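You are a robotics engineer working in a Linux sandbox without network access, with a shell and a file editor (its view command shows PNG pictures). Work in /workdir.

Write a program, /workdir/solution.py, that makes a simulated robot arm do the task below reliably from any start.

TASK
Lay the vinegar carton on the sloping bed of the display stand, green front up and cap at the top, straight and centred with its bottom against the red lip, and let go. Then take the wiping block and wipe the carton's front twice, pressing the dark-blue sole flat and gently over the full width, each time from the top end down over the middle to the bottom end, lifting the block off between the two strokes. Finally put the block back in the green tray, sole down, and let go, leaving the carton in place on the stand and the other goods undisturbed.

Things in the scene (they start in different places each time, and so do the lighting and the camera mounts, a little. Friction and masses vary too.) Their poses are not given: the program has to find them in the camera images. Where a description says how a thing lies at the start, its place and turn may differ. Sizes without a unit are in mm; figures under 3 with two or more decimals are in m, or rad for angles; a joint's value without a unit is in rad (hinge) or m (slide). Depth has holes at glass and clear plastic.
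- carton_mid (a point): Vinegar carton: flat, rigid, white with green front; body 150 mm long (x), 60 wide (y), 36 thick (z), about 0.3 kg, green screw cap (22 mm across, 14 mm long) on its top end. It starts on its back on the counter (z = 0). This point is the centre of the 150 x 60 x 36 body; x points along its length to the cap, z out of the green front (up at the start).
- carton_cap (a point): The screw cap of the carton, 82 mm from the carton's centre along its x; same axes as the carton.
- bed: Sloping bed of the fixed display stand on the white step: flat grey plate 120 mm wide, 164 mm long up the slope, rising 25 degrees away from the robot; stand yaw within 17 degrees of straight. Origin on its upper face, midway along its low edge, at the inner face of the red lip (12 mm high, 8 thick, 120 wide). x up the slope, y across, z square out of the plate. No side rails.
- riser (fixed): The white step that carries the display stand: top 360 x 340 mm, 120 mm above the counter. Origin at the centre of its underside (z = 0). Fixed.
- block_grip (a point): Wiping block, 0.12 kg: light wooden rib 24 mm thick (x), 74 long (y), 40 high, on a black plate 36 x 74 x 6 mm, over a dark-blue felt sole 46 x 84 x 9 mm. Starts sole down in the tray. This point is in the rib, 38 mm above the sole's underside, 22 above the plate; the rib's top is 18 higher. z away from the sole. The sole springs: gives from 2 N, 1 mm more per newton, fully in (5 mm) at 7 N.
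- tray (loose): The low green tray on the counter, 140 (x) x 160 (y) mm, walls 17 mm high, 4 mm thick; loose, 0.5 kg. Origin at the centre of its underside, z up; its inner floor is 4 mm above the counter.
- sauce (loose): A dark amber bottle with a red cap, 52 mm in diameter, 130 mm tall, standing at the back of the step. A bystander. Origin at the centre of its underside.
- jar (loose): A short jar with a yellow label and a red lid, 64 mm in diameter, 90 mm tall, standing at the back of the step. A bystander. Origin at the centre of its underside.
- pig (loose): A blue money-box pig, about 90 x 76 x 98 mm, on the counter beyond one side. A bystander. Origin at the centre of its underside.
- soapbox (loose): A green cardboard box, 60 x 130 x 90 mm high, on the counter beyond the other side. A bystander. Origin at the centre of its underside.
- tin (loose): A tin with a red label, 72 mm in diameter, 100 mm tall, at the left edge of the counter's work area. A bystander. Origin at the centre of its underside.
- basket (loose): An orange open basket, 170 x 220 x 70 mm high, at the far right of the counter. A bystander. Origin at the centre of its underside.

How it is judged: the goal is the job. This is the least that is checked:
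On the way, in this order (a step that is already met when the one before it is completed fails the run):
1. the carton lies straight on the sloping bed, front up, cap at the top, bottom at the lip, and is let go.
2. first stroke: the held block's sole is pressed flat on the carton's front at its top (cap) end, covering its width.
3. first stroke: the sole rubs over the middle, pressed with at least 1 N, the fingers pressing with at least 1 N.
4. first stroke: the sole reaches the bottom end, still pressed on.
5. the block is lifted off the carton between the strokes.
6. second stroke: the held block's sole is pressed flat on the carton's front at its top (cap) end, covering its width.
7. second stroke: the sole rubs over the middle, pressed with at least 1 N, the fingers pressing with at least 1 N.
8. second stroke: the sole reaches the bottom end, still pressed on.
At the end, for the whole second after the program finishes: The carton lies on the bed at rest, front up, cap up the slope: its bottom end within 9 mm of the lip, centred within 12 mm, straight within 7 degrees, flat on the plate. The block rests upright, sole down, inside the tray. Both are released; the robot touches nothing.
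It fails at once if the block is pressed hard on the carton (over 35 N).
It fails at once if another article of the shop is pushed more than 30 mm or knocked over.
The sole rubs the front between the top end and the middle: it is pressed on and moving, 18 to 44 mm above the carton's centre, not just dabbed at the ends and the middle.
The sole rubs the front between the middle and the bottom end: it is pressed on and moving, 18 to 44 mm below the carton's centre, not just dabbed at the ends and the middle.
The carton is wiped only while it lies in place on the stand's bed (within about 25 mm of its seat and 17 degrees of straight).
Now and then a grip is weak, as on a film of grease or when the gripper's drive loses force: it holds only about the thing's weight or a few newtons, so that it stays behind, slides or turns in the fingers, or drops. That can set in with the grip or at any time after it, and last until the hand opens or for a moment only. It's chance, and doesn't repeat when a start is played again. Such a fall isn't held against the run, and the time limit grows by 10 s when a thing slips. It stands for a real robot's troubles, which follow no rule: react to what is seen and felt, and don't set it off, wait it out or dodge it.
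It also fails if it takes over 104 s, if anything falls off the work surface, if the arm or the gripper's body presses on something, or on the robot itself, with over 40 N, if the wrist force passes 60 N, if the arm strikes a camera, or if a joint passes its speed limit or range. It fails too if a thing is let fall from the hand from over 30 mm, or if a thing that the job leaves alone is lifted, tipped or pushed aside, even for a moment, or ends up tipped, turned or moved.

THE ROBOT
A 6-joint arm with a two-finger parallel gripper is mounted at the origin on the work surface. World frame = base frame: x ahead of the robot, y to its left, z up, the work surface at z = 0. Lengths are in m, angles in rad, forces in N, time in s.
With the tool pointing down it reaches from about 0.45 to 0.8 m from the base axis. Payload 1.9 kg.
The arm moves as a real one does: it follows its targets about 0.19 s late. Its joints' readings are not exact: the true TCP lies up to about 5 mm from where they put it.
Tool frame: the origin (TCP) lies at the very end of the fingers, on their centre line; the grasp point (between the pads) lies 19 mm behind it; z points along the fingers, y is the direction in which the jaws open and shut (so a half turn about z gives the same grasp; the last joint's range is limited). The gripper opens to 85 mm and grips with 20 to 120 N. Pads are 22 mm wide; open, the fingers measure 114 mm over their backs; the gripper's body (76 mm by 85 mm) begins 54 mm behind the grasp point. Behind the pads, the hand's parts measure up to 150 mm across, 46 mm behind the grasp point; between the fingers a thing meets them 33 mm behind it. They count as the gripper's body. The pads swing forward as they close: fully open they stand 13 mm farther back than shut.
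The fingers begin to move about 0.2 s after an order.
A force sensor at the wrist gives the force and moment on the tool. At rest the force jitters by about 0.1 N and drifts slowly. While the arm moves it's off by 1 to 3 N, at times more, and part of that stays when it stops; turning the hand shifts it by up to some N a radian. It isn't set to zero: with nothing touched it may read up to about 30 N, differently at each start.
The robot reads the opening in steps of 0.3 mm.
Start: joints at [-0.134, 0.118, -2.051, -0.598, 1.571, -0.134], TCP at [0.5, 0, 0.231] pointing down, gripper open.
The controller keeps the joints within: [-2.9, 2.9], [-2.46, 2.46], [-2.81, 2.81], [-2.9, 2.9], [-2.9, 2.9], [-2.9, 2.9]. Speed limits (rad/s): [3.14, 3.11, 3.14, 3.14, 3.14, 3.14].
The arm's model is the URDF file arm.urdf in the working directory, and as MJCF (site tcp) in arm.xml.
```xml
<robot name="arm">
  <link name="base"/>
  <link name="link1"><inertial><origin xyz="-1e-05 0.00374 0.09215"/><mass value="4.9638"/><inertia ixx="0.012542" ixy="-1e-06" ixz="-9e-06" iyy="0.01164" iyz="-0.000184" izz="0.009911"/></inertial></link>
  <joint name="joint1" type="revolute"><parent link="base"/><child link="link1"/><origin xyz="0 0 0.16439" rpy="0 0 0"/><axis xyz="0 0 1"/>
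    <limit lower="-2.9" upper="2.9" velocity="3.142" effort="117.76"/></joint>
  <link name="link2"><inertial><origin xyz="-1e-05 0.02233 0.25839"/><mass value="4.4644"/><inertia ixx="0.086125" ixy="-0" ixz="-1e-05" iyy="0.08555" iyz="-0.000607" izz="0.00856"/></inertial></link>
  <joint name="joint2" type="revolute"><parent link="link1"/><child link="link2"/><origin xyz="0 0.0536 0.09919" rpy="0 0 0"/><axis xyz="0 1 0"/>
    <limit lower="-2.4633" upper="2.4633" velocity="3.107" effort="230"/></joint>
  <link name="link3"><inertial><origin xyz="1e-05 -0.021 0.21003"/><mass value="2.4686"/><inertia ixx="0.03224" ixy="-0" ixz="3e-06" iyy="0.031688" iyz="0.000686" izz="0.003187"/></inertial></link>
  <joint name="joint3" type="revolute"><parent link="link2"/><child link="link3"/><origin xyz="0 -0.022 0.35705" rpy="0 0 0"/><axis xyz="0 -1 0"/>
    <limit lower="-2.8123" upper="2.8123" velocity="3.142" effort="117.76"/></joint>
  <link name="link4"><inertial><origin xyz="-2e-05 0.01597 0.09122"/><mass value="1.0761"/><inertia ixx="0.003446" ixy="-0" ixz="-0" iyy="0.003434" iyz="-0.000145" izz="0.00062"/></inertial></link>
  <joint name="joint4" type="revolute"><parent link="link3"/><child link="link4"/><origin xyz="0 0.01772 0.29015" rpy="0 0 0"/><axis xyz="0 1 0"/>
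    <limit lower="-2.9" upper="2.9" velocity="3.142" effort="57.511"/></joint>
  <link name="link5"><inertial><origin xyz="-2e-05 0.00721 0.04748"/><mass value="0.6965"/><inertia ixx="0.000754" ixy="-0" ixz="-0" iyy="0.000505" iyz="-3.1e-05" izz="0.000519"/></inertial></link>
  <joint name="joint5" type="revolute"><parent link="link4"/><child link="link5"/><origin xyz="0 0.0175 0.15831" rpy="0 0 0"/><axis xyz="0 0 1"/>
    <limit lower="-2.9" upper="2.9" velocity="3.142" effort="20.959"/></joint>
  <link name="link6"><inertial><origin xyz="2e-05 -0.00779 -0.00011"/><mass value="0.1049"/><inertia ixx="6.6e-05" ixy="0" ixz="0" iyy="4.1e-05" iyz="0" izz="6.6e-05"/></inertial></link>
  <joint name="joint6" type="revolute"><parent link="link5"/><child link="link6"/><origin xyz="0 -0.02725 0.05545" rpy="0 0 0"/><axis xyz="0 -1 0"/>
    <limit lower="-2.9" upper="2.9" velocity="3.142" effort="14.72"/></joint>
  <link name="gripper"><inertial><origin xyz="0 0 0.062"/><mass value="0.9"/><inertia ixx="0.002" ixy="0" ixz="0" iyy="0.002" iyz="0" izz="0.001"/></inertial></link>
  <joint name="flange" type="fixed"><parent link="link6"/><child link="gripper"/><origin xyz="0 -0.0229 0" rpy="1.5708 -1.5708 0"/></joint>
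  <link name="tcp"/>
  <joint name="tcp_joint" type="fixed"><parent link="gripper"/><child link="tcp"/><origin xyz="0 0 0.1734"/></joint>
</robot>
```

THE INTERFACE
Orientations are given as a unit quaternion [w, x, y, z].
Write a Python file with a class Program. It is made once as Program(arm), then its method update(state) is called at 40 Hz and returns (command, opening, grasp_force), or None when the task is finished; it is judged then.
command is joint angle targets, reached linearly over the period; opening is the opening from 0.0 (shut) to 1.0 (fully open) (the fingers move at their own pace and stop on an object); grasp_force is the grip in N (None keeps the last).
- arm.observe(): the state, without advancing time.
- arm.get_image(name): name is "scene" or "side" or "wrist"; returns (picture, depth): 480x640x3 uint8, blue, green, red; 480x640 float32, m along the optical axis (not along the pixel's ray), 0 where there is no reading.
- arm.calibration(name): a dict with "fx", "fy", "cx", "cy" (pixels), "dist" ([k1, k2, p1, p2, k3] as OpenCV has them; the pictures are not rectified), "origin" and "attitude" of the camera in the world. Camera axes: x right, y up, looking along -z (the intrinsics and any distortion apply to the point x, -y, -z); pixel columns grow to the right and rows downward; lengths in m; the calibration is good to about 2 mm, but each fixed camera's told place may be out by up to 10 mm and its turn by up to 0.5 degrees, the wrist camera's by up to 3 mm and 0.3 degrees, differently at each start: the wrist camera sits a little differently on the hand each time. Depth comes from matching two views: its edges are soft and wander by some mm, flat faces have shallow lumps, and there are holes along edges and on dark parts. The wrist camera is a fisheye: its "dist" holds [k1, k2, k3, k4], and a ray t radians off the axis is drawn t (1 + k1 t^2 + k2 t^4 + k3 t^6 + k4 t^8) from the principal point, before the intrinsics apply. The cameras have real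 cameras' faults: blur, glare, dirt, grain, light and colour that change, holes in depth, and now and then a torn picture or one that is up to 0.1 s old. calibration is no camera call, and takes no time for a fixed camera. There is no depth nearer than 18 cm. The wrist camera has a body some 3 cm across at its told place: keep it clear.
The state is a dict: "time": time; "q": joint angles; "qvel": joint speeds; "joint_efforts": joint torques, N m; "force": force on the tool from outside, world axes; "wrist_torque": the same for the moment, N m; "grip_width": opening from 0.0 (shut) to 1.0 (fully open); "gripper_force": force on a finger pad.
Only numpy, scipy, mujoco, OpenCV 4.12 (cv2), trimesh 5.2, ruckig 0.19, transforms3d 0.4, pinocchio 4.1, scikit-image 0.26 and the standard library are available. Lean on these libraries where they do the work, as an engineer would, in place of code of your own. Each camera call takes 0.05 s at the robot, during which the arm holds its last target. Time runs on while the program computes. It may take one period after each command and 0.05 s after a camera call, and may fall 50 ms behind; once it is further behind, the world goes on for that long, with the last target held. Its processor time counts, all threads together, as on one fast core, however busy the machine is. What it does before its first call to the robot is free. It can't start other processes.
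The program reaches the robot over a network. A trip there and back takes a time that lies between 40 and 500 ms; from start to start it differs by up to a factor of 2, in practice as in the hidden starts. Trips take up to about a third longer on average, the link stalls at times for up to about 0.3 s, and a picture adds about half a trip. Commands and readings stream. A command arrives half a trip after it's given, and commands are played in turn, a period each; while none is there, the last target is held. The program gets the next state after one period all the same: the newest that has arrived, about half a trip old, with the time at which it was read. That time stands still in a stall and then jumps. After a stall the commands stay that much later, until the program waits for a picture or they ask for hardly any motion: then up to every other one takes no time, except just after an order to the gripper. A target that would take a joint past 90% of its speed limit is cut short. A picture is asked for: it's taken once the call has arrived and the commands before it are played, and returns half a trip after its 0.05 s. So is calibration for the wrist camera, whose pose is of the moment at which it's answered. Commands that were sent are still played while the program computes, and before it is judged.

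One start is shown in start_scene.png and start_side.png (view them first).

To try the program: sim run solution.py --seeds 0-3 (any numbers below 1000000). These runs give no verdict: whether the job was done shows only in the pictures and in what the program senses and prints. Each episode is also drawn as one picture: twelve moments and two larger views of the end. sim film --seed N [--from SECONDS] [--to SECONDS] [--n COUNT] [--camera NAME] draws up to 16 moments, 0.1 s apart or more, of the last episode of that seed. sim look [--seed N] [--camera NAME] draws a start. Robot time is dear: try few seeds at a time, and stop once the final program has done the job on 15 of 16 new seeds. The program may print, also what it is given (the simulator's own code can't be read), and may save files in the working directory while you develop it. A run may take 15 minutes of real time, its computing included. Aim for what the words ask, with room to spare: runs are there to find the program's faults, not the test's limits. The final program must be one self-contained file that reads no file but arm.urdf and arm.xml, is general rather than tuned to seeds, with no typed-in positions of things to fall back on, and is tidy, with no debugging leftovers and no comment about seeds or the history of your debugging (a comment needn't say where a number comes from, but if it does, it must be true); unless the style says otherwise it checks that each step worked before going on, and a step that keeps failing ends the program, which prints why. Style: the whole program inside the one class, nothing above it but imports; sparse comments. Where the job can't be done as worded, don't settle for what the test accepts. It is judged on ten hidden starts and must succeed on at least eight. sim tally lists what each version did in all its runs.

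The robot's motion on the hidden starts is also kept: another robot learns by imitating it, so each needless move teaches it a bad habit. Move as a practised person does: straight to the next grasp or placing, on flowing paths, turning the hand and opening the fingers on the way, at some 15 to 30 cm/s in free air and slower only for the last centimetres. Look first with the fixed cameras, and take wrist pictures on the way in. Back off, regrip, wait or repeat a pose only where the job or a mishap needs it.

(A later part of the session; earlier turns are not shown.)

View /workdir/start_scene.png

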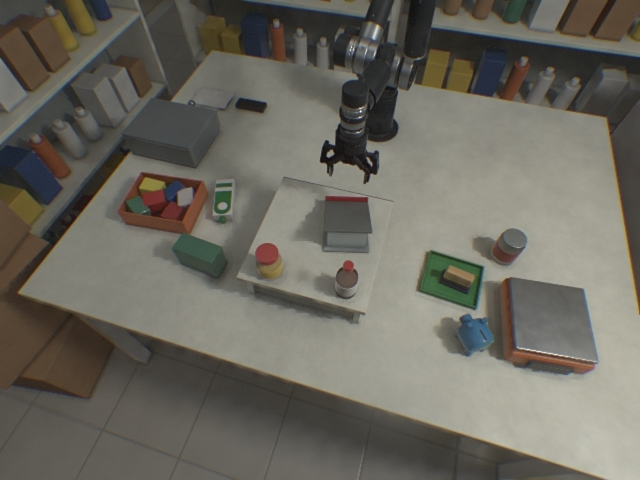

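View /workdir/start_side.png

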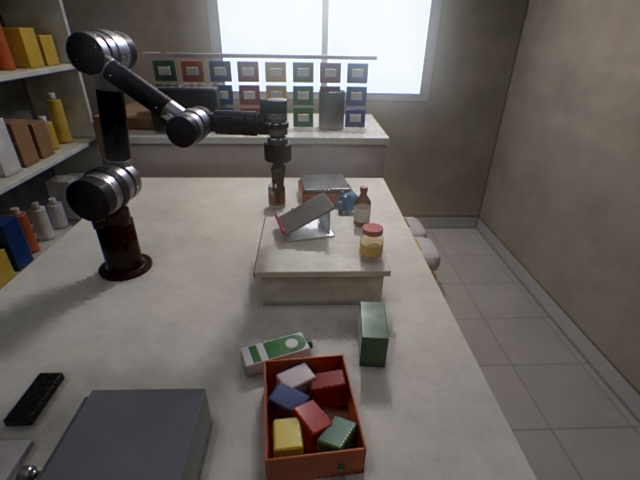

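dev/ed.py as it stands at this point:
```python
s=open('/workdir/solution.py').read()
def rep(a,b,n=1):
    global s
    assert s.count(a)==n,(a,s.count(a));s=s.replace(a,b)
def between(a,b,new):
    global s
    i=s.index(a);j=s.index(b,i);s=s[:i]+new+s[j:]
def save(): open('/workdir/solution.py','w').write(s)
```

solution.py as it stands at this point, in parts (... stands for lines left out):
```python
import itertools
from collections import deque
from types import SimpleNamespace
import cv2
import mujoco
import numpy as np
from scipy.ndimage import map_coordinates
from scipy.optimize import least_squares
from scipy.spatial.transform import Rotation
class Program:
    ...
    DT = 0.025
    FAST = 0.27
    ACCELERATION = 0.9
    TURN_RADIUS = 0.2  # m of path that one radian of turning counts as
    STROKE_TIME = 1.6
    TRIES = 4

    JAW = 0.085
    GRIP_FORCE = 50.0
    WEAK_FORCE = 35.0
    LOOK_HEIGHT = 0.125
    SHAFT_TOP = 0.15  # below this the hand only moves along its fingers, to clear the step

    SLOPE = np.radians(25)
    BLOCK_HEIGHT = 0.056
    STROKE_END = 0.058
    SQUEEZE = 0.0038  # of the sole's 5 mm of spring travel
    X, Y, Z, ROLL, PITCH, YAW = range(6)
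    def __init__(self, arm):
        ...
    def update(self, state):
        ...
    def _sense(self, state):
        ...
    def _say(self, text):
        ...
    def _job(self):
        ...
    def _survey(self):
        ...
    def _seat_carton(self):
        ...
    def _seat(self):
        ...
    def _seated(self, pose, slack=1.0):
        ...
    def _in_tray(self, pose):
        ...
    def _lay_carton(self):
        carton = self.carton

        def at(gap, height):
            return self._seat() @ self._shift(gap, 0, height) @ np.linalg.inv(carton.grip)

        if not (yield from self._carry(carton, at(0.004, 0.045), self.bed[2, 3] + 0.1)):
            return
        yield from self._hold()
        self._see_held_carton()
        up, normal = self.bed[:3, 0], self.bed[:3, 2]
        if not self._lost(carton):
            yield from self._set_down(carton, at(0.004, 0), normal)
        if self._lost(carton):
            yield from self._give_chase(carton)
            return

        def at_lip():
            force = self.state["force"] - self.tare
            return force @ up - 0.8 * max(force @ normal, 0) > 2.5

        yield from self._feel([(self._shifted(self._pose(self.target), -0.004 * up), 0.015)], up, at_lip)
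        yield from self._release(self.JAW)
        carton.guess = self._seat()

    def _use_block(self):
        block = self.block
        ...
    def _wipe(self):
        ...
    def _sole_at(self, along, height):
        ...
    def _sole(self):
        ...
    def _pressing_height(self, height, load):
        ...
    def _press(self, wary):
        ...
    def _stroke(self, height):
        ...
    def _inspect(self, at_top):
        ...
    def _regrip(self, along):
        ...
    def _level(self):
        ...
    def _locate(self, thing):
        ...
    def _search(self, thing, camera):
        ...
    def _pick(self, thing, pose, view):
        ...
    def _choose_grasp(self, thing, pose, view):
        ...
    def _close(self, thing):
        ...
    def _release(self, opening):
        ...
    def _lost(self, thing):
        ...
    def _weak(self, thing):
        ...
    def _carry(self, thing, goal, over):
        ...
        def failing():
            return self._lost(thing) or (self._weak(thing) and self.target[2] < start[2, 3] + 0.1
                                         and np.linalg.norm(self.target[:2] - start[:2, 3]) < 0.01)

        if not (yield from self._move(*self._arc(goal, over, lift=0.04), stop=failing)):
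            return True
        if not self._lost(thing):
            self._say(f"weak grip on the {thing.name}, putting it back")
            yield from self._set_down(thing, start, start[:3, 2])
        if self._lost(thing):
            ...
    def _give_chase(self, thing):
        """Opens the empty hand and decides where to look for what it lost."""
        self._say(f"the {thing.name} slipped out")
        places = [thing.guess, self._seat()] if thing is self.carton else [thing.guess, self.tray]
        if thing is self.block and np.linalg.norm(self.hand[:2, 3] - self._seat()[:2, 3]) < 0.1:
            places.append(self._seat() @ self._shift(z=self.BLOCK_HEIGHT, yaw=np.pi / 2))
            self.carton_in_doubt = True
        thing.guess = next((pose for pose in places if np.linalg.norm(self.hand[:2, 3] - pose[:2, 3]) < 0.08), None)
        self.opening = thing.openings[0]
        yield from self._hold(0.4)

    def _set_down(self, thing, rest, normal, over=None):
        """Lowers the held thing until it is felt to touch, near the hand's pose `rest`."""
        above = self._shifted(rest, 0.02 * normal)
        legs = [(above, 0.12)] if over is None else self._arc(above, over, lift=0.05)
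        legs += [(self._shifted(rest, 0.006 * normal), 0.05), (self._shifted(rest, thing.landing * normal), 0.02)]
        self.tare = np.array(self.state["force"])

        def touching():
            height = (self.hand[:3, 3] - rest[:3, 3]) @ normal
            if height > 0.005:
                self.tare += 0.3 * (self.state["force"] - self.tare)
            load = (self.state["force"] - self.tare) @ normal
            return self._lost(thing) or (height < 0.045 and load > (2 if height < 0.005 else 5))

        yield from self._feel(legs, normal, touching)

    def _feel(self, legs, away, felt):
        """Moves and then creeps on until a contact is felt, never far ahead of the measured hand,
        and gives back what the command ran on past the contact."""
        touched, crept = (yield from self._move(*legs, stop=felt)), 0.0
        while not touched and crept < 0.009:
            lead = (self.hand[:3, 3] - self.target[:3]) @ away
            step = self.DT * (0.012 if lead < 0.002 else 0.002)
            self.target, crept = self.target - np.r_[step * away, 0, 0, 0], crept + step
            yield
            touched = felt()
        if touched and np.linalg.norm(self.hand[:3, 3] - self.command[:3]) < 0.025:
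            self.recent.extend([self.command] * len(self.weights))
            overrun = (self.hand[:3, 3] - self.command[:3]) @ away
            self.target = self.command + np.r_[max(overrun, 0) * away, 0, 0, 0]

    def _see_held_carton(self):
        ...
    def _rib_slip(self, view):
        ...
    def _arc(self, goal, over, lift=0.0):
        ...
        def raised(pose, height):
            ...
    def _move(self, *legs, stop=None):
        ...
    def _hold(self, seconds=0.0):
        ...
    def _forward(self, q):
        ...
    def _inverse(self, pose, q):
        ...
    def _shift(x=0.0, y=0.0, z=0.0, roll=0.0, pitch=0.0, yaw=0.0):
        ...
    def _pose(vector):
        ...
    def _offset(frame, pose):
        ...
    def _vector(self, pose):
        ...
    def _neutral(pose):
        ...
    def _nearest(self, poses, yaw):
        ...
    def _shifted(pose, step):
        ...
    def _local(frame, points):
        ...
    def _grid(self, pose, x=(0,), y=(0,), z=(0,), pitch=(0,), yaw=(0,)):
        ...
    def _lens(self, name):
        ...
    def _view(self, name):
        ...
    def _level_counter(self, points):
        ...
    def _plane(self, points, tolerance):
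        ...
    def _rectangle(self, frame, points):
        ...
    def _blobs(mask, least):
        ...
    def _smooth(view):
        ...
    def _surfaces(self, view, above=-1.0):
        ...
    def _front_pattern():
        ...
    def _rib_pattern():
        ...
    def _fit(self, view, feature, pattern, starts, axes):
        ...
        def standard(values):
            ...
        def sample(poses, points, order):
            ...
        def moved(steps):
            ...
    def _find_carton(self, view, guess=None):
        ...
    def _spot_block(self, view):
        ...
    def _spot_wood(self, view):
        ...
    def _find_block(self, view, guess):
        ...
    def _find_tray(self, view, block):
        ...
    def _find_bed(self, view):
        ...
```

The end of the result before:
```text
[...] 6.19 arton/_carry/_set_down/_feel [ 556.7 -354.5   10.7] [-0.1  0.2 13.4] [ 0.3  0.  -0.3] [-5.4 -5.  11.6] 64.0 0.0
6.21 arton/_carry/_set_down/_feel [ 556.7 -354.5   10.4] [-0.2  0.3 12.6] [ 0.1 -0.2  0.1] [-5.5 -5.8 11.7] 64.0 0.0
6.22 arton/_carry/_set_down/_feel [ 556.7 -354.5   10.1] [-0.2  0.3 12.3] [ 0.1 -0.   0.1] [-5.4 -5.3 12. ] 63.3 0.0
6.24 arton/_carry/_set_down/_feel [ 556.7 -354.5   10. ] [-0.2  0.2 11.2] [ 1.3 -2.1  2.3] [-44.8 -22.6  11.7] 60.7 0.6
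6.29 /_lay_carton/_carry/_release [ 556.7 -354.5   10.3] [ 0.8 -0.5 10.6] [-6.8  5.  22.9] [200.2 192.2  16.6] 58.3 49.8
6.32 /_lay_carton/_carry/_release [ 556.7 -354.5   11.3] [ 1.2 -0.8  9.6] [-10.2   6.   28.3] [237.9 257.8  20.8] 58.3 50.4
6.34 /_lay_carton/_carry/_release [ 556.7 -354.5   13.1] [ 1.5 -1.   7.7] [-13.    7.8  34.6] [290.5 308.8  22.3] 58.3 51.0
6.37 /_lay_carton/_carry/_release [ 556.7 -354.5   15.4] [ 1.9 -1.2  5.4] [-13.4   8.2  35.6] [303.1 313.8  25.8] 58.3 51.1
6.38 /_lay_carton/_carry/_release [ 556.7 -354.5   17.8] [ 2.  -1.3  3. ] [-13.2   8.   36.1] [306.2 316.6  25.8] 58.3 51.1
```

```bash
cd /workdir/dev; python - <<'E'
from ed import *
rep("GRIP_FORCE = 50.0","GRIP_FORCE = 25.0  # light, so that a jammed thing slides in the fingers");rep("WEAK_FORCE = 35.0","WEAK_FORCE = 18.0")
rep('''            yield from self._set_down(thing, start, start[:3, 2])
''','''            yield from self._hold(0.4)
            yield from self._set_down(thing, start, start[:3, 2], doubt=0.022)
''')
rep('''    def _set_down(self, thing, rest, normal, over=None):
        """Lowers the held thing until it is felt to touch, near the hand's pose `rest`."""
        above = self._shifted(rest, 0.02 * normal)
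        legs = [(above, 0.12)] if over is None else self._arc(above, over, lift=0.05)
        legs += [(self._shifted(rest, 0.006 * normal), 0.05), (self._shifted(rest, thing.landing * normal), 0.02)]
''','''    def _set_down(self, thing, rest, normal, over=None, doubt=0.0):
        """Lowers the held thing until it is felt to touch: with the hand at `rest`, or up to `doubt` higher."""
        rest = self._shifted(rest, doubt * normal)
        legs = [(self._shifted(rest, height * normal), speed)
                for height, speed in ((0.02, 0.12), (0.006, 0.05), (thing.landing, 0.02))]
        if over is None:
            legs = [leg for leg in legs if (self.target[:3] - leg[0][:3, 3]) @ normal > 0]
        else:
            legs = self._arc(legs[0][0], over, lift=0.05) + legs[1:]
        reach = min((self.target[:3] - rest[:3, 3]) @ normal, 0) if not legs else 0
''')
rep("yield from self._feel(legs, normal, touching)","yield from self._feel(legs, normal, touching, reach + doubt + 0.008)")
rep("up, at_lip)","up, at_lip, 0.008)")
rep("def _feel(self, legs, away, felt):","def _feel(self, legs, away, felt, reach):");rep("crept < 0.009","crept < reach")
save()
E
cd ..; mv data/r_* data/old; for x in b1:23 b2:24 b3:25; do sim run dev/f_${x%:*}.py --seeds ${x#*:} & done; wait
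```

```text
seed 24: ran (27.82 s)
  peaks (forces smoothed over 0.04 s; joint_speed as a share of its limit): {'wrist_N': 10.24, 'joint_speed': 0.27}
  printed:
    /workdir/data/r_1799219188350318744.pkl
           grasp carton [463.2, 344.1, 37.6, 0.4, -0.3, 8.1] [0.0, 0.0, -31.0, -0.0, -0.0, 0.0] 0.085
           seat err [-0.5, 1.1, 0.7, 0.4, -0.3, 0.5]
     12.8 s: carton seated
           grasp block [491.9, -328.6, 61.5, -0.2, -0.5, 91.0] [-0.0, -0.0, -35.0, 0.0, -0.0, 180.0] 0.055
    FAULT 19.5917 [ 0.553 -0.183  0.308]
     20.4 s: the block slipped out
     26.4 s: giving up: cannot find the block lying the right way up
seed 24 drawn, picture: /workdir/pics/film_58_24.png
1 run
seed 23: ran (41.11 s, 0.1 s of it while the program computed)
  peaks (forces smoothed over 0.04 s; joint_speed as a share of its limit): {'wrist_N': 13.26, 'joint_speed': 0.3}
  printed:
    /workdir/data/r_1799219188206026995.pkl
           grasp carton [513.7, 261.1, 40.6, 0.0, -0.2, 0.3] [0.0, 0.0, -31.0, 0.0, 0.0, 0.0] 0.085
           seat err [-0.2, -0.9, 0.5, -0.2, -0.1, -0.1]
     13.4 s: carton seated
           grasp block [478.6, -334.6, 64.2, 0.3, 0.0, 83.8] [0.0, 0.0, -35.0, 0.0, -0.0, 180.0] 0.055
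    FAULT 18.8167 [ 0.479 -0.335  0.1  ]
     19.7 s: the block slipped out
           grasp block [477.3, -334.6, 65.1, 0.2, -0.5, 84.9] [-0.0, 0.0, -35.0, -0.0, -0.0, 180.0] 0.055
           seat err [1.9, 1.0, 0.5, -0.2, -0.1, -0.0]
           stroke h -3.2 load 4.1..7.2 mean 6.2 True
           seat err [-0.0, -0.6, 0.5, -0.2, -0.1, 0.2]
     30.4 s: stroke 1 done
           stroke h -2.5 load 4.7..6.7 mean 5.9 True
           seat err [0.3, -0.3, 0.5, -0.2, -0.1, 0.2]
     34.3 s: stroke 2 done
           tray err [0.7, 0.1, 1.3, -0.4, -0.2, -0.1]
     39.7 s: done: carton on the stand, wiped twice, block back in the tray
seed 23 drawn, picture: /workdir/pics/film_60_23.png
1 run
seed 25: ran (45.67 s, 0.06 s of it while the program computed)
  peaks (forces smoothed over 0.04 s; joint_speed as a share of its limit): {'wrist_N': 14.0, 'joint_speed': 0.36}
  printed:
    /workdir/data/r_1799219188367908494.pkl
           grasp carton [475.7, -343.6, 37.9, -0.0, -0.4, 23.0] [-0.0, 0.0, -31.0, -0.0, 0.0, 0.0] 0.085
           seat err [0.4, 2.0, 0.7, -0.2, -0.1, -0.1]
     14.8 s: carton seated
           grasp block [522.6, 297.9, 61.3, 0.1, -0.6, 72.6] [0.0, -0.0, -35.0, 0.0, 0.0, 0.0] 0.055
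           seat err [0.0, -3.6, 0.7, -0.2, -0.1, -0.1]
           stroke h -5.4 load 4.7..7.7 mean 6.3 True
           seat err [-1.0, -2.1, 0.7, -0.2, -0.1, 0.1]
     26.9 s: stroke 1 done
           stroke h -5.2 load 4.4..8.1 mean 6.4 True
           seat err [-1.0, -2.2, 0.7, -0.2, -0.1, 0.2]
     31.1 s: stroke 2 done
    FAULT 31.8667 [ 0.508 -0.011  0.257]
     32.8 s: the block slipped out
           tray err [-237.1, -75.2, 116.6, -0.7, -0.3, 26.4]
           grasp block [514.1, 37.8, 177.9, 0.1, -0.8, 99.0] [-0.0, -0.0, -35.0, 0.0, 0.0, 180.0] 0.055
           tray err [2.2, -1.6, 1.8, -0.5, -0.1, -1.5]
     44.3 s: done: carton on the stand, wiped twice, block back in the tray
seed 25 drawn, picture: /workdir/pics/film_59_25.png
1 run
```

View /workdir/pics/film_58_24.png

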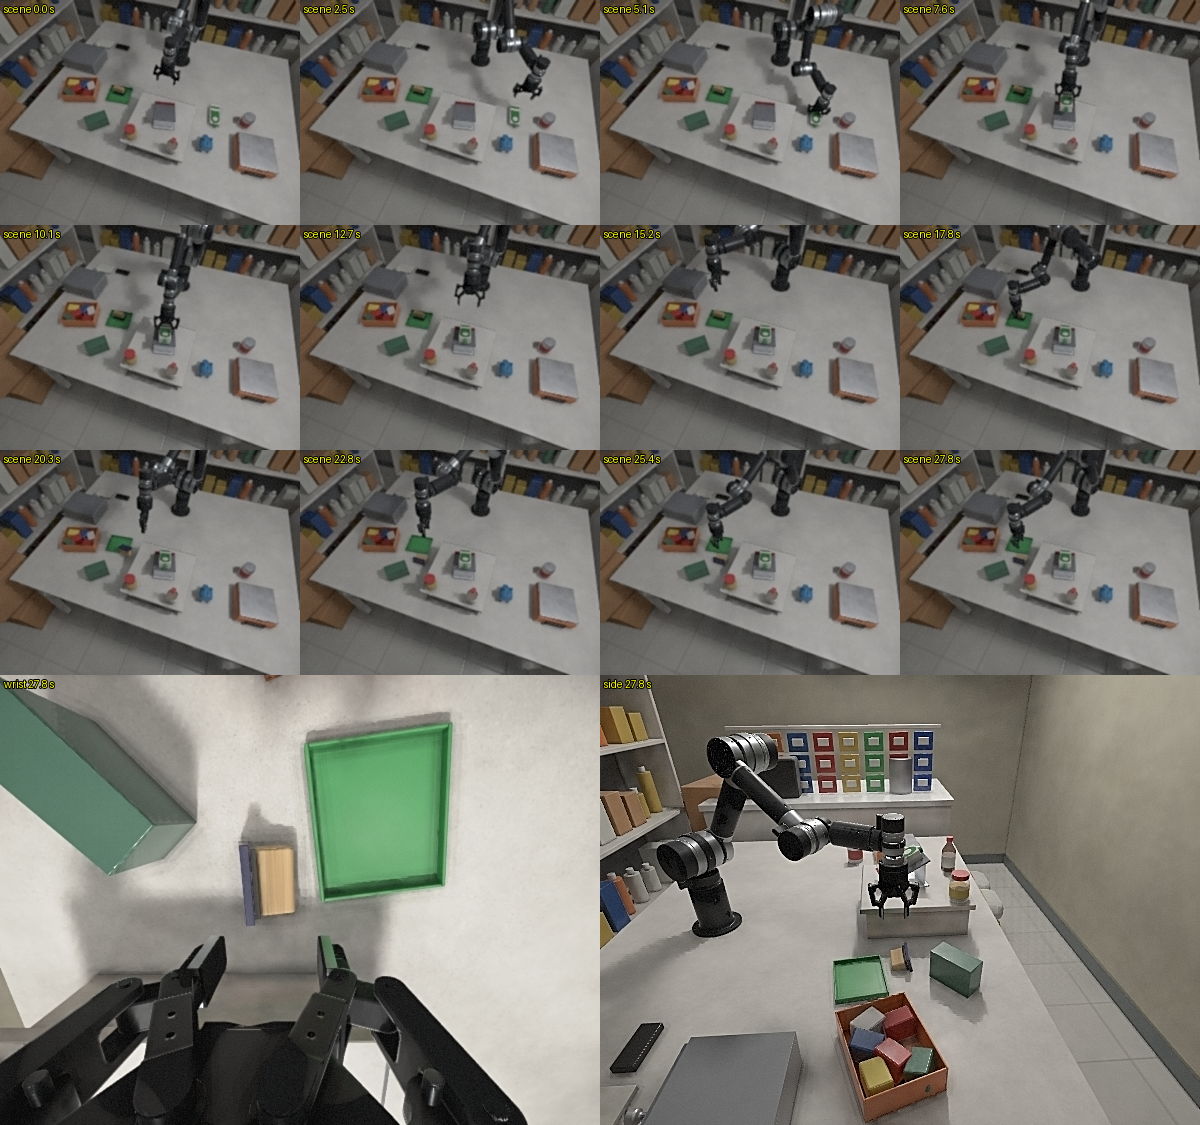

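```bash
cd /workdir; mv data/r_* data/old; sed -n 85,440p solution.py
```

```bash
cd /workdir; sim run dev/logged.py --seeds 100-107 | grep -v -e "seat err" -e drawn -e printed -e "grasp "
```

```text
        self.width = state["grip_width"] * self.JAW

    def _say(self, text):
        print(f"{self.state['time']:5.1f} s: {text}")

    # The job

    def _job(self):
        yield from self._survey()
        for _ in range(self.TRIES + 1):
            if self.front is None:
                yield from self._seat_carton()
            pose, view = yield from self._locate(self.block)
            if self.tray is None:
                self.tray = self._find_tray(view, pose)
            if self.strokes >= 2 and self._in_tray(pose):
                if self.carton_in_doubt:
                    yield from self._seat_carton()
                self._say("done: carton on the stand, wiped twice, block back in the tray")
                return
            if (yield from self._pick(self.block, pose, view)):
                yield from self._use_block()
        raise RuntimeError("could not finish wiping and put the block back")

    def _survey(self):
        scene = self._view("scene")
        self.carton.guess = self._find_carton(scene)
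        self.block.guess = self._spot_block(scene)
        if self.block.guess is not None:
            self.decoys = [pose for pose in self._spot_wood(scene)
                           if np.linalg.norm(pose[:3, 3] - self.block.guess[:3, 3]) > 0.06]
        for attempt in range(self.TRIES):
            view = self._view("wrist")
            self.bed = self._find_bed(view)
            if self.bed is not None:
                self.fixtures = self._surfaces(view, above=0.1)
                return
            if attempt:
                yield from self._move((self._pose(self.target) @ self._shift(z=0.05), self.FAST))
                yield from self._hold(0.5)
        raise RuntimeError("cannot see the stand's lip")

    def _seat_carton(self):
        for attempt in range(self.TRIES + 1):
            pose, view = yield from self._locate(self.carton)
            if np.linalg.norm(pose[:3, 3] - self._seat()[:3, 3]) < 0.03:
                bed = self._find_bed(view)
                if bed is not None and np.linalg.norm(bed[:3, 3] - self.bed[:3, 3]) < 0.01:
                    self.bed = bed
            if self._seated(pose):
                self.front = self.carton.guess = pose
                self._say("carton seated")
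                return
            if attempt < self.TRIES and (yield from self._pick(self.carton, pose, view)):
                yield from self._lay_carton()
        raise RuntimeError("could not seat the carton")

    def _seat(self):
        return self.bed @ self._shift(0.075, 0, 0.036)

    def _seated(self, pose, slack=1.0):
        error = np.abs(self._offset(self._seat(), pose))
        return np.all(error < slack * np.array([0.005, 0.007, 0.005, 0.06, 0.06, 0.065]))

    def _in_tray(self, pose):
        error = self._offset(self.tray, pose)
        return np.hypot(*error[:2]) < 0.02 and abs(error[self.Z]) < 0.005 and pose[2, 2] > 0.995

    def _lay_carton(self):
        carton = self.carton

        def at(gap, height):
            return self._seat() @ self._shift(gap, 0, height) @ np.linalg.inv(carton.grip)

        if not (yield from self._carry(carton, at(0.004, 0.045), self.bed[2, 3] + 0.1)):
            return
        yield from self._hold()
        self._see_held_carton()
        up, normal = self.bed[:3, 0], self.bed[:3, 2]
        if not self._lost(carton):
            yield from self._set_down(carton, at(0.004, 0), normal)
        if self._lost(carton):
            yield from self._give_chase(carton)
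            return

        def at_lip():
            force = self.state["force"] - self.tare
            return force @ up - 0.8 * max(force @ normal, 0) > 2.5

        yield from self._feel([(self._shifted(self._pose(self.target), -0.004 * up), 0.015)], up, at_lip, 0.008)
        yield from self._release(self.JAW)
        carton.guess = self._seat()

    def _use_block(self):
        block = self.block
        if self.strokes < 2:
            across = (self.front @ self._shift(yaw=turn) for turn in (np.pi / 2, -np.pi / 2))
            self.turn = self._offset(self.front, self._nearest(across, self.target[5]))[self.YAW]
            if not (yield from self._carry(block, self._sole_at(self.STROKE_END, 0.035), self.bed[2, 3] + 0.155)):
                return
            yield from self._wipe()
        if not self._lost(block):
            home = self._nearest((self.tray, self.tray @ self._shift(yaw=np.pi)), self.target[5])
            yield from self._set_down(block, home @ np.linalg.inv(block.grip), home[:3, 2], over=self._level())
        if self._lost(block):
            yield from self._give_chase(block)
            return
        yield from self._release(block.openings[0])
        block.guess = home

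    def _wipe(self):
        block = self.block
        yield from self._hold(0.2)
        shifted = self._inspect(at_top=True)
        for attempt in range(self.TRIES):
            if self.front is None or self._lost(block):
                return
            back = [(self._sole_at(-self.STROKE_END, 0.03), 0.15, 0.04),
                    (self._sole_at(self.STROKE_END, 0.03), 0.22, 0.04)] if attempt else []
            if not shifted:
                yield from self._move(*back, (self._sole_at(self.STROKE_END, 0.006), 0.08),
                                      stop=lambda: self._lost(block))
            height = yield from self._press(wary=shifted)
            if height is not None and (shifted or height > 0.001 or self._weak(block)):
                yield from self._regrip(self.STROKE_END)
                height = yield from self._press(wary=True)
            if height is None:
                return
            rubbed = yield from self._stroke(height)
            if self._lost(block):
                return
            shifted = self._inspect(at_top=False)
            if rubbed and self.front is not None:
                self.strokes += 1
                self._say(f"stroke {self.strokes} done")
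            else:
                self._say("that stroke does not count")
            if self.front is not None and (shifted or self._weak(block)):
                yield from self._regrip(-self.STROKE_END)
                shifted = False
            if self.strokes >= 2:
                return

    def _sole_at(self, along, height):
        pose = self.front @ self._shift(along, 0, height + self.BLOCK_HEIGHT, yaw=self.turn)
        return pose @ np.linalg.inv(self.block.grip)

    def _sole(self):
        """The sole's measured place along and above the carton's front, and the load on it."""
        normal = self.front[:3, 2]
        along, _, height = (self.hand[:3, 3] - self._sole_at(0, 0)[:3, 3]) @ self.front[:3, :3]
        return along, height, (self.state["force"] - self.tare) @ normal

    def _pressing_height(self, height, load):
        """The height that gives the wanted squeeze, going by the sole's spring. It is reckoned from
        the measured height, so the link's delay cannot make the hand overshoot."""
        return height + np.interp(load, (1, 2, 7, 47), (-0.0015, 0, 0.005, 0.01)) - self.SQUEEZE

    def _press(self, wary):
        """Presses the sole on the top end; returns the height to stroke at, or None.
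        When `wary`, the hand starts from rest and the contact may come at any height."""
        height = (self.target[:3] - self._sole_at(0, 0)[:3, 3]) @ self.front[:3, 2]
        if not wary or height > 0.02:
            self.tare = np.array(self.state["force"])
        settled = 0
        for _ in range(240):
            along, seen, load = self._sole()
            if not wary and seen > 0.0045 and (load < 5 or along < 0.04):
                self.tare += 0.3 * (self.state["force"] - self.tare)
                load = 0
            goal = self._pressing_height(seen, load)
            if load < 1.5:
                goal = min(goal, height) if wary else min(goal, height, -0.003)
            height += np.clip(goal - height, -0.02 * self.DT, 0.02 * self.DT)
            settled = settled + 1 if 3.5 < load < 9 else 0
            if settled >= 4:
                return height
            if height < -0.02 or self._lost(self.block):
                break
            self.target = self._vector(self._sole_at(self.STROKE_END, height))
            yield
        return None

    def _stroke(self, height):
        """Rubs from the top end to the bottom end; returns whether the sole stayed pressed on."""
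        steps = round(self.STROKE_TIME / self.DT)
        loads = [self._sole()[2]]
        for step in range(1, steps + 60):
            along, seen, load = self._sole()
            loads.append(load)
            load = np.mean(loads[-5:])
            if not 4.5 < load < 8.5:
                height += np.clip(0.15 * (self._pressing_height(seen, load) - height), -0.0004, 0.0004)
            if self._lost(self.block):
                return False
            share = (1 - np.cos(np.pi * min(step / steps, 1))) / 2
            self.target = self._vector(self._sole_at(self.STROKE_END * (1 - 2 * share), height))
            if step > steps + len(self.weights) and along < 0.01 - self.STROKE_END:
                return np.convolve(loads, np.ones(4) / 4, "valid").min() > 1.3
            yield
        return False

    def _inspect(self, at_top):
        """Checks the carton beside the held block; returns whether the block has shifted in the hand."""
        view = self._view("wrist")
        points, wanted = self.front_pattern
        seen = points[:, 0] < 0.01 if at_top else points[:, 0] > -0.01
        starts = self._grid(self.front, x=np.arange(-0.03, 0.031, 0.01), y=np.arange(-0.03, 0.031, 0.01),
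                            yaw=np.arange(-0.3, 0.31, 0.15))
        pose, score = self._fit(view, view.green, (points[seen], wanted[seen]), starts, (self.X, self.Y, self.YAW))
        if score > 0.75 and not self._seated(pose, slack=1.7):
            self._say("the carton has moved")
            self.carton.guess, self.front = pose, None
        elif score > 0.75 and at_top:
            self.front = self.front @ self._shift(y=self._offset(self.front, pose)[self.Y])
            self.carton_in_doubt = False
        shifted = abs(self._rib_slip(view)) > 0.0045
        if shifted:
            self._say("the block has shifted in the fingers")
        return shifted

    def _regrip(self, along):
        """Takes a fresh hold of the block while it stands on the carton."""
        self._say("gripping the block afresh")
        block = self.block
        yield from self._release(block.width + 0.012)
        yield from self._move((self._sole_at(along, 0), 0.05))
        yield from self._hold(0.1)
        if (yield from self._close(block)):
            block.grip[0, 3] += self._rib_slip(self._view("wrist"))
            yield from self._move((self._sole_at(along, 0), 0.05))

    # Finding, picking and setting down

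    def _level(self):
        return self.bed[2, 3] + 0.1

    def _locate(self, thing):
        """Goes to look at a thing from above; returns its pose and the picture."""
        for attempt in range(self.TRIES - 1):
            if thing.guess is None:
                thing.guess = self._search(thing, "side" if attempt % 2 else "scene")
            if thing.guess is None:
                continue
            look = self._vector(thing.guess)
            if thing.guess[2, 2] > 0.975 or thing.guess[2, 2] < 0.8:
                look[3:5] = 0
            look = self._pose(look) @ self._shift(-0.01, 0, self.LOOK_HEIGHT)
            near = np.linalg.norm(look[:2, 3] - self.target[:2]) < 0.08
            look = self._nearest((look, look @ self._shift(0.02, yaw=np.pi)),
                                 self.target[5] if near else self._neutral(look))
            self.opening = thing.openings[0]
            yield from self._move(*([(look, self.FAST)] if near else self._arc(look, self._level() - 0.02)))
            yield from self._hold(0.25)
            for _ in range(2):
                view = self._view("wrist")
                pose = thing.find(view, thing.guess)
                if pose is not None:
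                    thing.guess = pose
                    return pose, view
            thing.guess = None
        raise RuntimeError(f"cannot find the {thing.name} lying the right way up")

    def _search(self, thing, camera):
        view = self._view(camera)
        return self._find_carton(view) if thing is self.carton else self._spot_block(view)

    def _pick(self, thing, pose, view):
        hand, self.opening = self._choose_grasp(thing, pose, view)
        roomy = self.opening - thing.width - 2 * abs(self._offset(pose, hand)[self.Y]) > 0.022
        yield from self._move((hand @ self._shift(z=thing.depth + 0.04), 0.22, 0.025),
                              (hand @ self._shift(z=0.02), 0.14 if roomy else 0.08), (hand, 0.07))
        yield from self._hold()
        held = np.linalg.inv(hand) @ pose
        backwards = thing is self.carton and held[0, 0] < 0
        thing.grip = self._shift(held[0, 3], 0, thing.depth, yaw=np.pi * backwards)
        opening = self.opening
        for _ in range(2):
            if (yield from self._close(thing)):
                return True
            self._say(f"poor grip on the {thing.name}")
            missed = self._lost(thing)
            yield from self._release(opening)
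            if missed:
                break
        return False

    def _choose_grasp(self, thing, pose, view):
        """The plainest grasp whose way in clears everything around."""
        centre = self._nearest((pose, pose @ self._shift(yaw=np.pi)), self.target[5])
        around = self._local(centre, np.vstack([self._surfaces(view), self.fixtures]))
        own = (np.abs(around[:, 0]) < thing.length / 2 + 0.008) & (np.abs(around[:, 1]) < thing.width / 2 + 0.008)
        near = (np.abs(around[:, :2]).max(axis=1) < 0.13) & (around[:, 2] > -thing.depth - 0.002)
        around = around[near & ~(own & (around[:, 2] < 0.008))]
        sides = [(0, 0), (0.005, 0), (0.006, 0.1), (0.007, 0.17), (0.007, 0.24)]
        best = (-1, None, None)
        for along, (side, lean), sign, opening in itertools.product(
                np.array([0, -0.2, 0.2]) * thing.length, sides, (1, -1), thing.openings):
            if opening / 2 - thing.width / 2 - side < 0.005:
                continue
            hand = self._shift(along, sign * side, roll=-sign * lean) @ self._shift(z=-thing.depth)
            x, y, z = self._local(hand, around).T
            half_y = np.interp(z, (0.035, 0.055), (opening / 2 + 0.016, max(opening / 2 + 0.033, 0.069)))
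            half_x = np.interp(z, (0.035, 0.045, 0.065, 0.072), (0.013, 0.02, 0.02, 0.04))
            gaps = np.max([np.abs(x) - half_x, np.abs(y) - half_y, 0.007 - z], axis=0)
            gap = np.sort(np.r_[gaps, np.ones(4)])[3]
            if gap > best[0] + 0.001:
                best = (gap, centre @ hand, opening)
            if gap > 0.006:
                break
        if best[0] < 0:
            raise RuntimeError(f"no room for the hand at the {thing.name}")
        return best[1:]

    def _close(self, thing):
        self.opening = 0.0
        widths = {}
        for _ in range(80):
            yield
            widths[self.state["time"]] = self.width
            recent = list(widths.values())
            if self.width < thing.width + 0.005:
                firm = self.state["gripper_force"] > self.WEAK_FORCE
                if self._lost(thing) or np.ptp(recent[-2 if firm else -10:]) < 0.0005:
                    break
        return not (self._lost(thing) or self._weak(thing))

    def _release(self, opening):
        self.opening, clear = opening, min(self.width + 0.004, opening - 0.002)
        for _ in range(60):
            yield
            if self.width > clear:
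                return
        raise RuntimeError("the fingers do not open")

    def _lost(self, thing):
        return self.width < thing.width - 0.007

    def _weak(self, thing):
        return self.state["gripper_force"] < self.WEAK_FORCE or self.width > thing.width + 0.003

    def _carry(self, thing, goal, over):
        """Lifts a thing and takes it to the goal; returns whether it is still in the hand."""
        start = self._pose(self.target)

        def failing():
            return self._lost(thing) or (self._weak(thing) and self.target[2] < start[2, 3] + 0.1
                                         and np.linalg.norm(self.target[:2] - start[:2, 3]) < 0.01)

        if not (yield from self._move(*self._arc(goal, over, lift=0.04), stop=failing)):
            return True
        if not self._lost(thing):
            self._say(f"weak grip on the {thing.name}, putting it back")
            yield from self._hold(0.4)
            yield from self._set_down(thing, start, start[:3, 2], doubt=0.022)
        if self._lost(thing):
```

```text
seed 100: ran (35.48 s)
  peaks (forces smoothed over 0.04 s; joint_speed as a share of its limit): {'wrist_N': 11.28, 'joint_speed': 0.31}
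    /workdir/data/r_1799219324365646136.pkl
     13.2 s: carton seated
           stroke h -4.5 load 3.7..7.9 mean 6.1 True
     24.8 s: stroke 1 done
           stroke h -4.5 load 3.8..7.3 mean 6.2 True
     28.9 s: stroke 2 done
           tray err [1.8, -0.7, 1.4, -0.5, 0.2, -0.3]
     34.1 s: done: carton on the stand, wiped twice, block back in the tray
seed 101: ran (36.33 s, 0.11 s of it while the program computed)
  peaks (forces smoothed over 0.04 s; joint_speed as a share of its limit): {'wrist_N': 24.01, 'joint_speed': 0.47}
    /workdir/data/r_1799219324363826006.pkl
     13.1 s: carton seated
           stroke h -5.1 load 4.5..7.2 mean 5.8 True
     25.1 s: stroke 1 done
           stroke h -5.5 load 3.6..7.6 mean 6.3 True
     29.5 s: stroke 2 done
           tray err [-1.0, -1.1, 2.4, 0.2, 0.0, 0.6]
     35.0 s: done: carton on the stand, wiped twice, block back in the tray
seed 102: ran (35.06 s, 0.11 s of it while the program computed)
  peaks (forces smoothed over 0.04 s; joint_speed as a share of its limit): {'wrist_N': 12.54, 'joint_speed': 0.36}
    /workdir/data/r_1799219324325202203.pkl
     12.8 s: carton seated
           stroke h -5.1 load 4.5..6.0 mean 5.3 True
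     24.3 s: stroke 1 done
           stroke h -4.8 load 3.8..6.2 mean 5.5 True
     28.6 s: stroke 2 done
           tray err [-1.8, -8.8, 1.7, -0.1, -0.0, 0.7]
     33.7 s: done: carton on the stand, wiped twice, block back in the tray
seed 103: ran (33.48 s, 0.13 s of it while the program computed)
  peaks (forces smoothed over 0.04 s; joint_speed as a share of its limit): {'wrist_N': 11.56, 'joint_speed': 0.4}
    /workdir/data/r_1799219324312625241.pkl
     12.0 s: carton seated
           stroke h -3.9 load 4.3..7.7 mean 6.1 True
     23.3 s: stroke 1 done
           stroke h -3.9 load 4.3..7.2 mean 6.0 True
     27.3 s: stroke 2 done
           tray err [0.3, -1.5, 1.5, 0.5, 0.0, 0.5]
     32.1 s: done: carton on the stand, wiped twice, block back in the tray
seed 104: ran (35.91 s, 0.28 s of it while the program computed)
  peaks (forces smoothed over 0.04 s; joint_speed as a share of its limit): {'wrist_N': 11.08, 'joint_speed': 0.3}
    /workdir/data/r_1799219370207052474.pkl
     12.4 s: carton seated
           stroke h -5.2 load 3.3..6.7 mean 4.8 True
     24.2 s: stroke 1 done
           stroke h -9.1 load 4.7..7.8 mean 6.1 True
     28.7 s: stroke 2 done
           tray err [-0.7, -0.6, 1.6, 0.1, -0.2, 1.9]
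     34.6 s: done: carton on the stand, wiped twice, block back in the tray
seed 105: ran (33.77 s, 0.1 s of it while the program computed)
  peaks (forces smoothed over 0.04 s; joint_speed as a share of its limit): {'wrist_N': 11.88, 'joint_speed': 0.45}
    /workdir/data/r_1799219373089159880.pkl
     11.9 s: carton seated
           stroke h -6.0 load 4.2..7.4 mean 6.4 True
     23.4 s: stroke 1 done
           stroke h -5.8 load 4.6..6.6 mean 5.8 True
     27.6 s: stroke 2 done
           tray err [0.7, 2.3, 1.7, -0.1, 0.0, 0.4]
     32.4 s: done: carton on the stand, wiped twice, block back in the tray
seed 106: ran (33.96 s, 0.11 s of it while the program computed)
  peaks (forces smoothed over 0.04 s; joint_speed as a share of its limit): {'wrist_N': 14.24, 'joint_speed': 0.31}
    /workdir/data/r_1799219374158300499.pkl
     12.5 s: carton seated
           stroke h -3.0 load 4.5..6.9 mean 5.9 True
     23.6 s: stroke 1 done
           stroke h -3.1 load 4.5..7.3 mean 6.1 True
     27.5 s: stroke 2 done
           tray err [-1.9, -0.4, 1.0, -0.1, -0.2, -0.2]
     32.6 s: done: carton on the stand, wiped twice, block back in the tray
seed 107: ran (33.46 s, 0.12 s of it while the program computed)
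  peaks (forces smoothed over 0.04 s; joint_speed as a share of its limit): {'wrist_N': 8.29, 'joint_speed': 0.34}
    /workdir/data/r_1799219374048203395.pkl
     11.7 s: carton seated
           stroke h -1.3 load 4.2..6.8 mean 5.8 True
     23.3 s: stroke 1 done
           stroke h -0.9 load 3.7..6.7 mean 5.5 True
     27.0 s: stroke 2 done
           tray err [-1.1, 0.2, 1.3, -0.1, -0.3, -0.1]
     32.1 s: done: carton on the stand, wiped twice, block back in the tray
8 run
```

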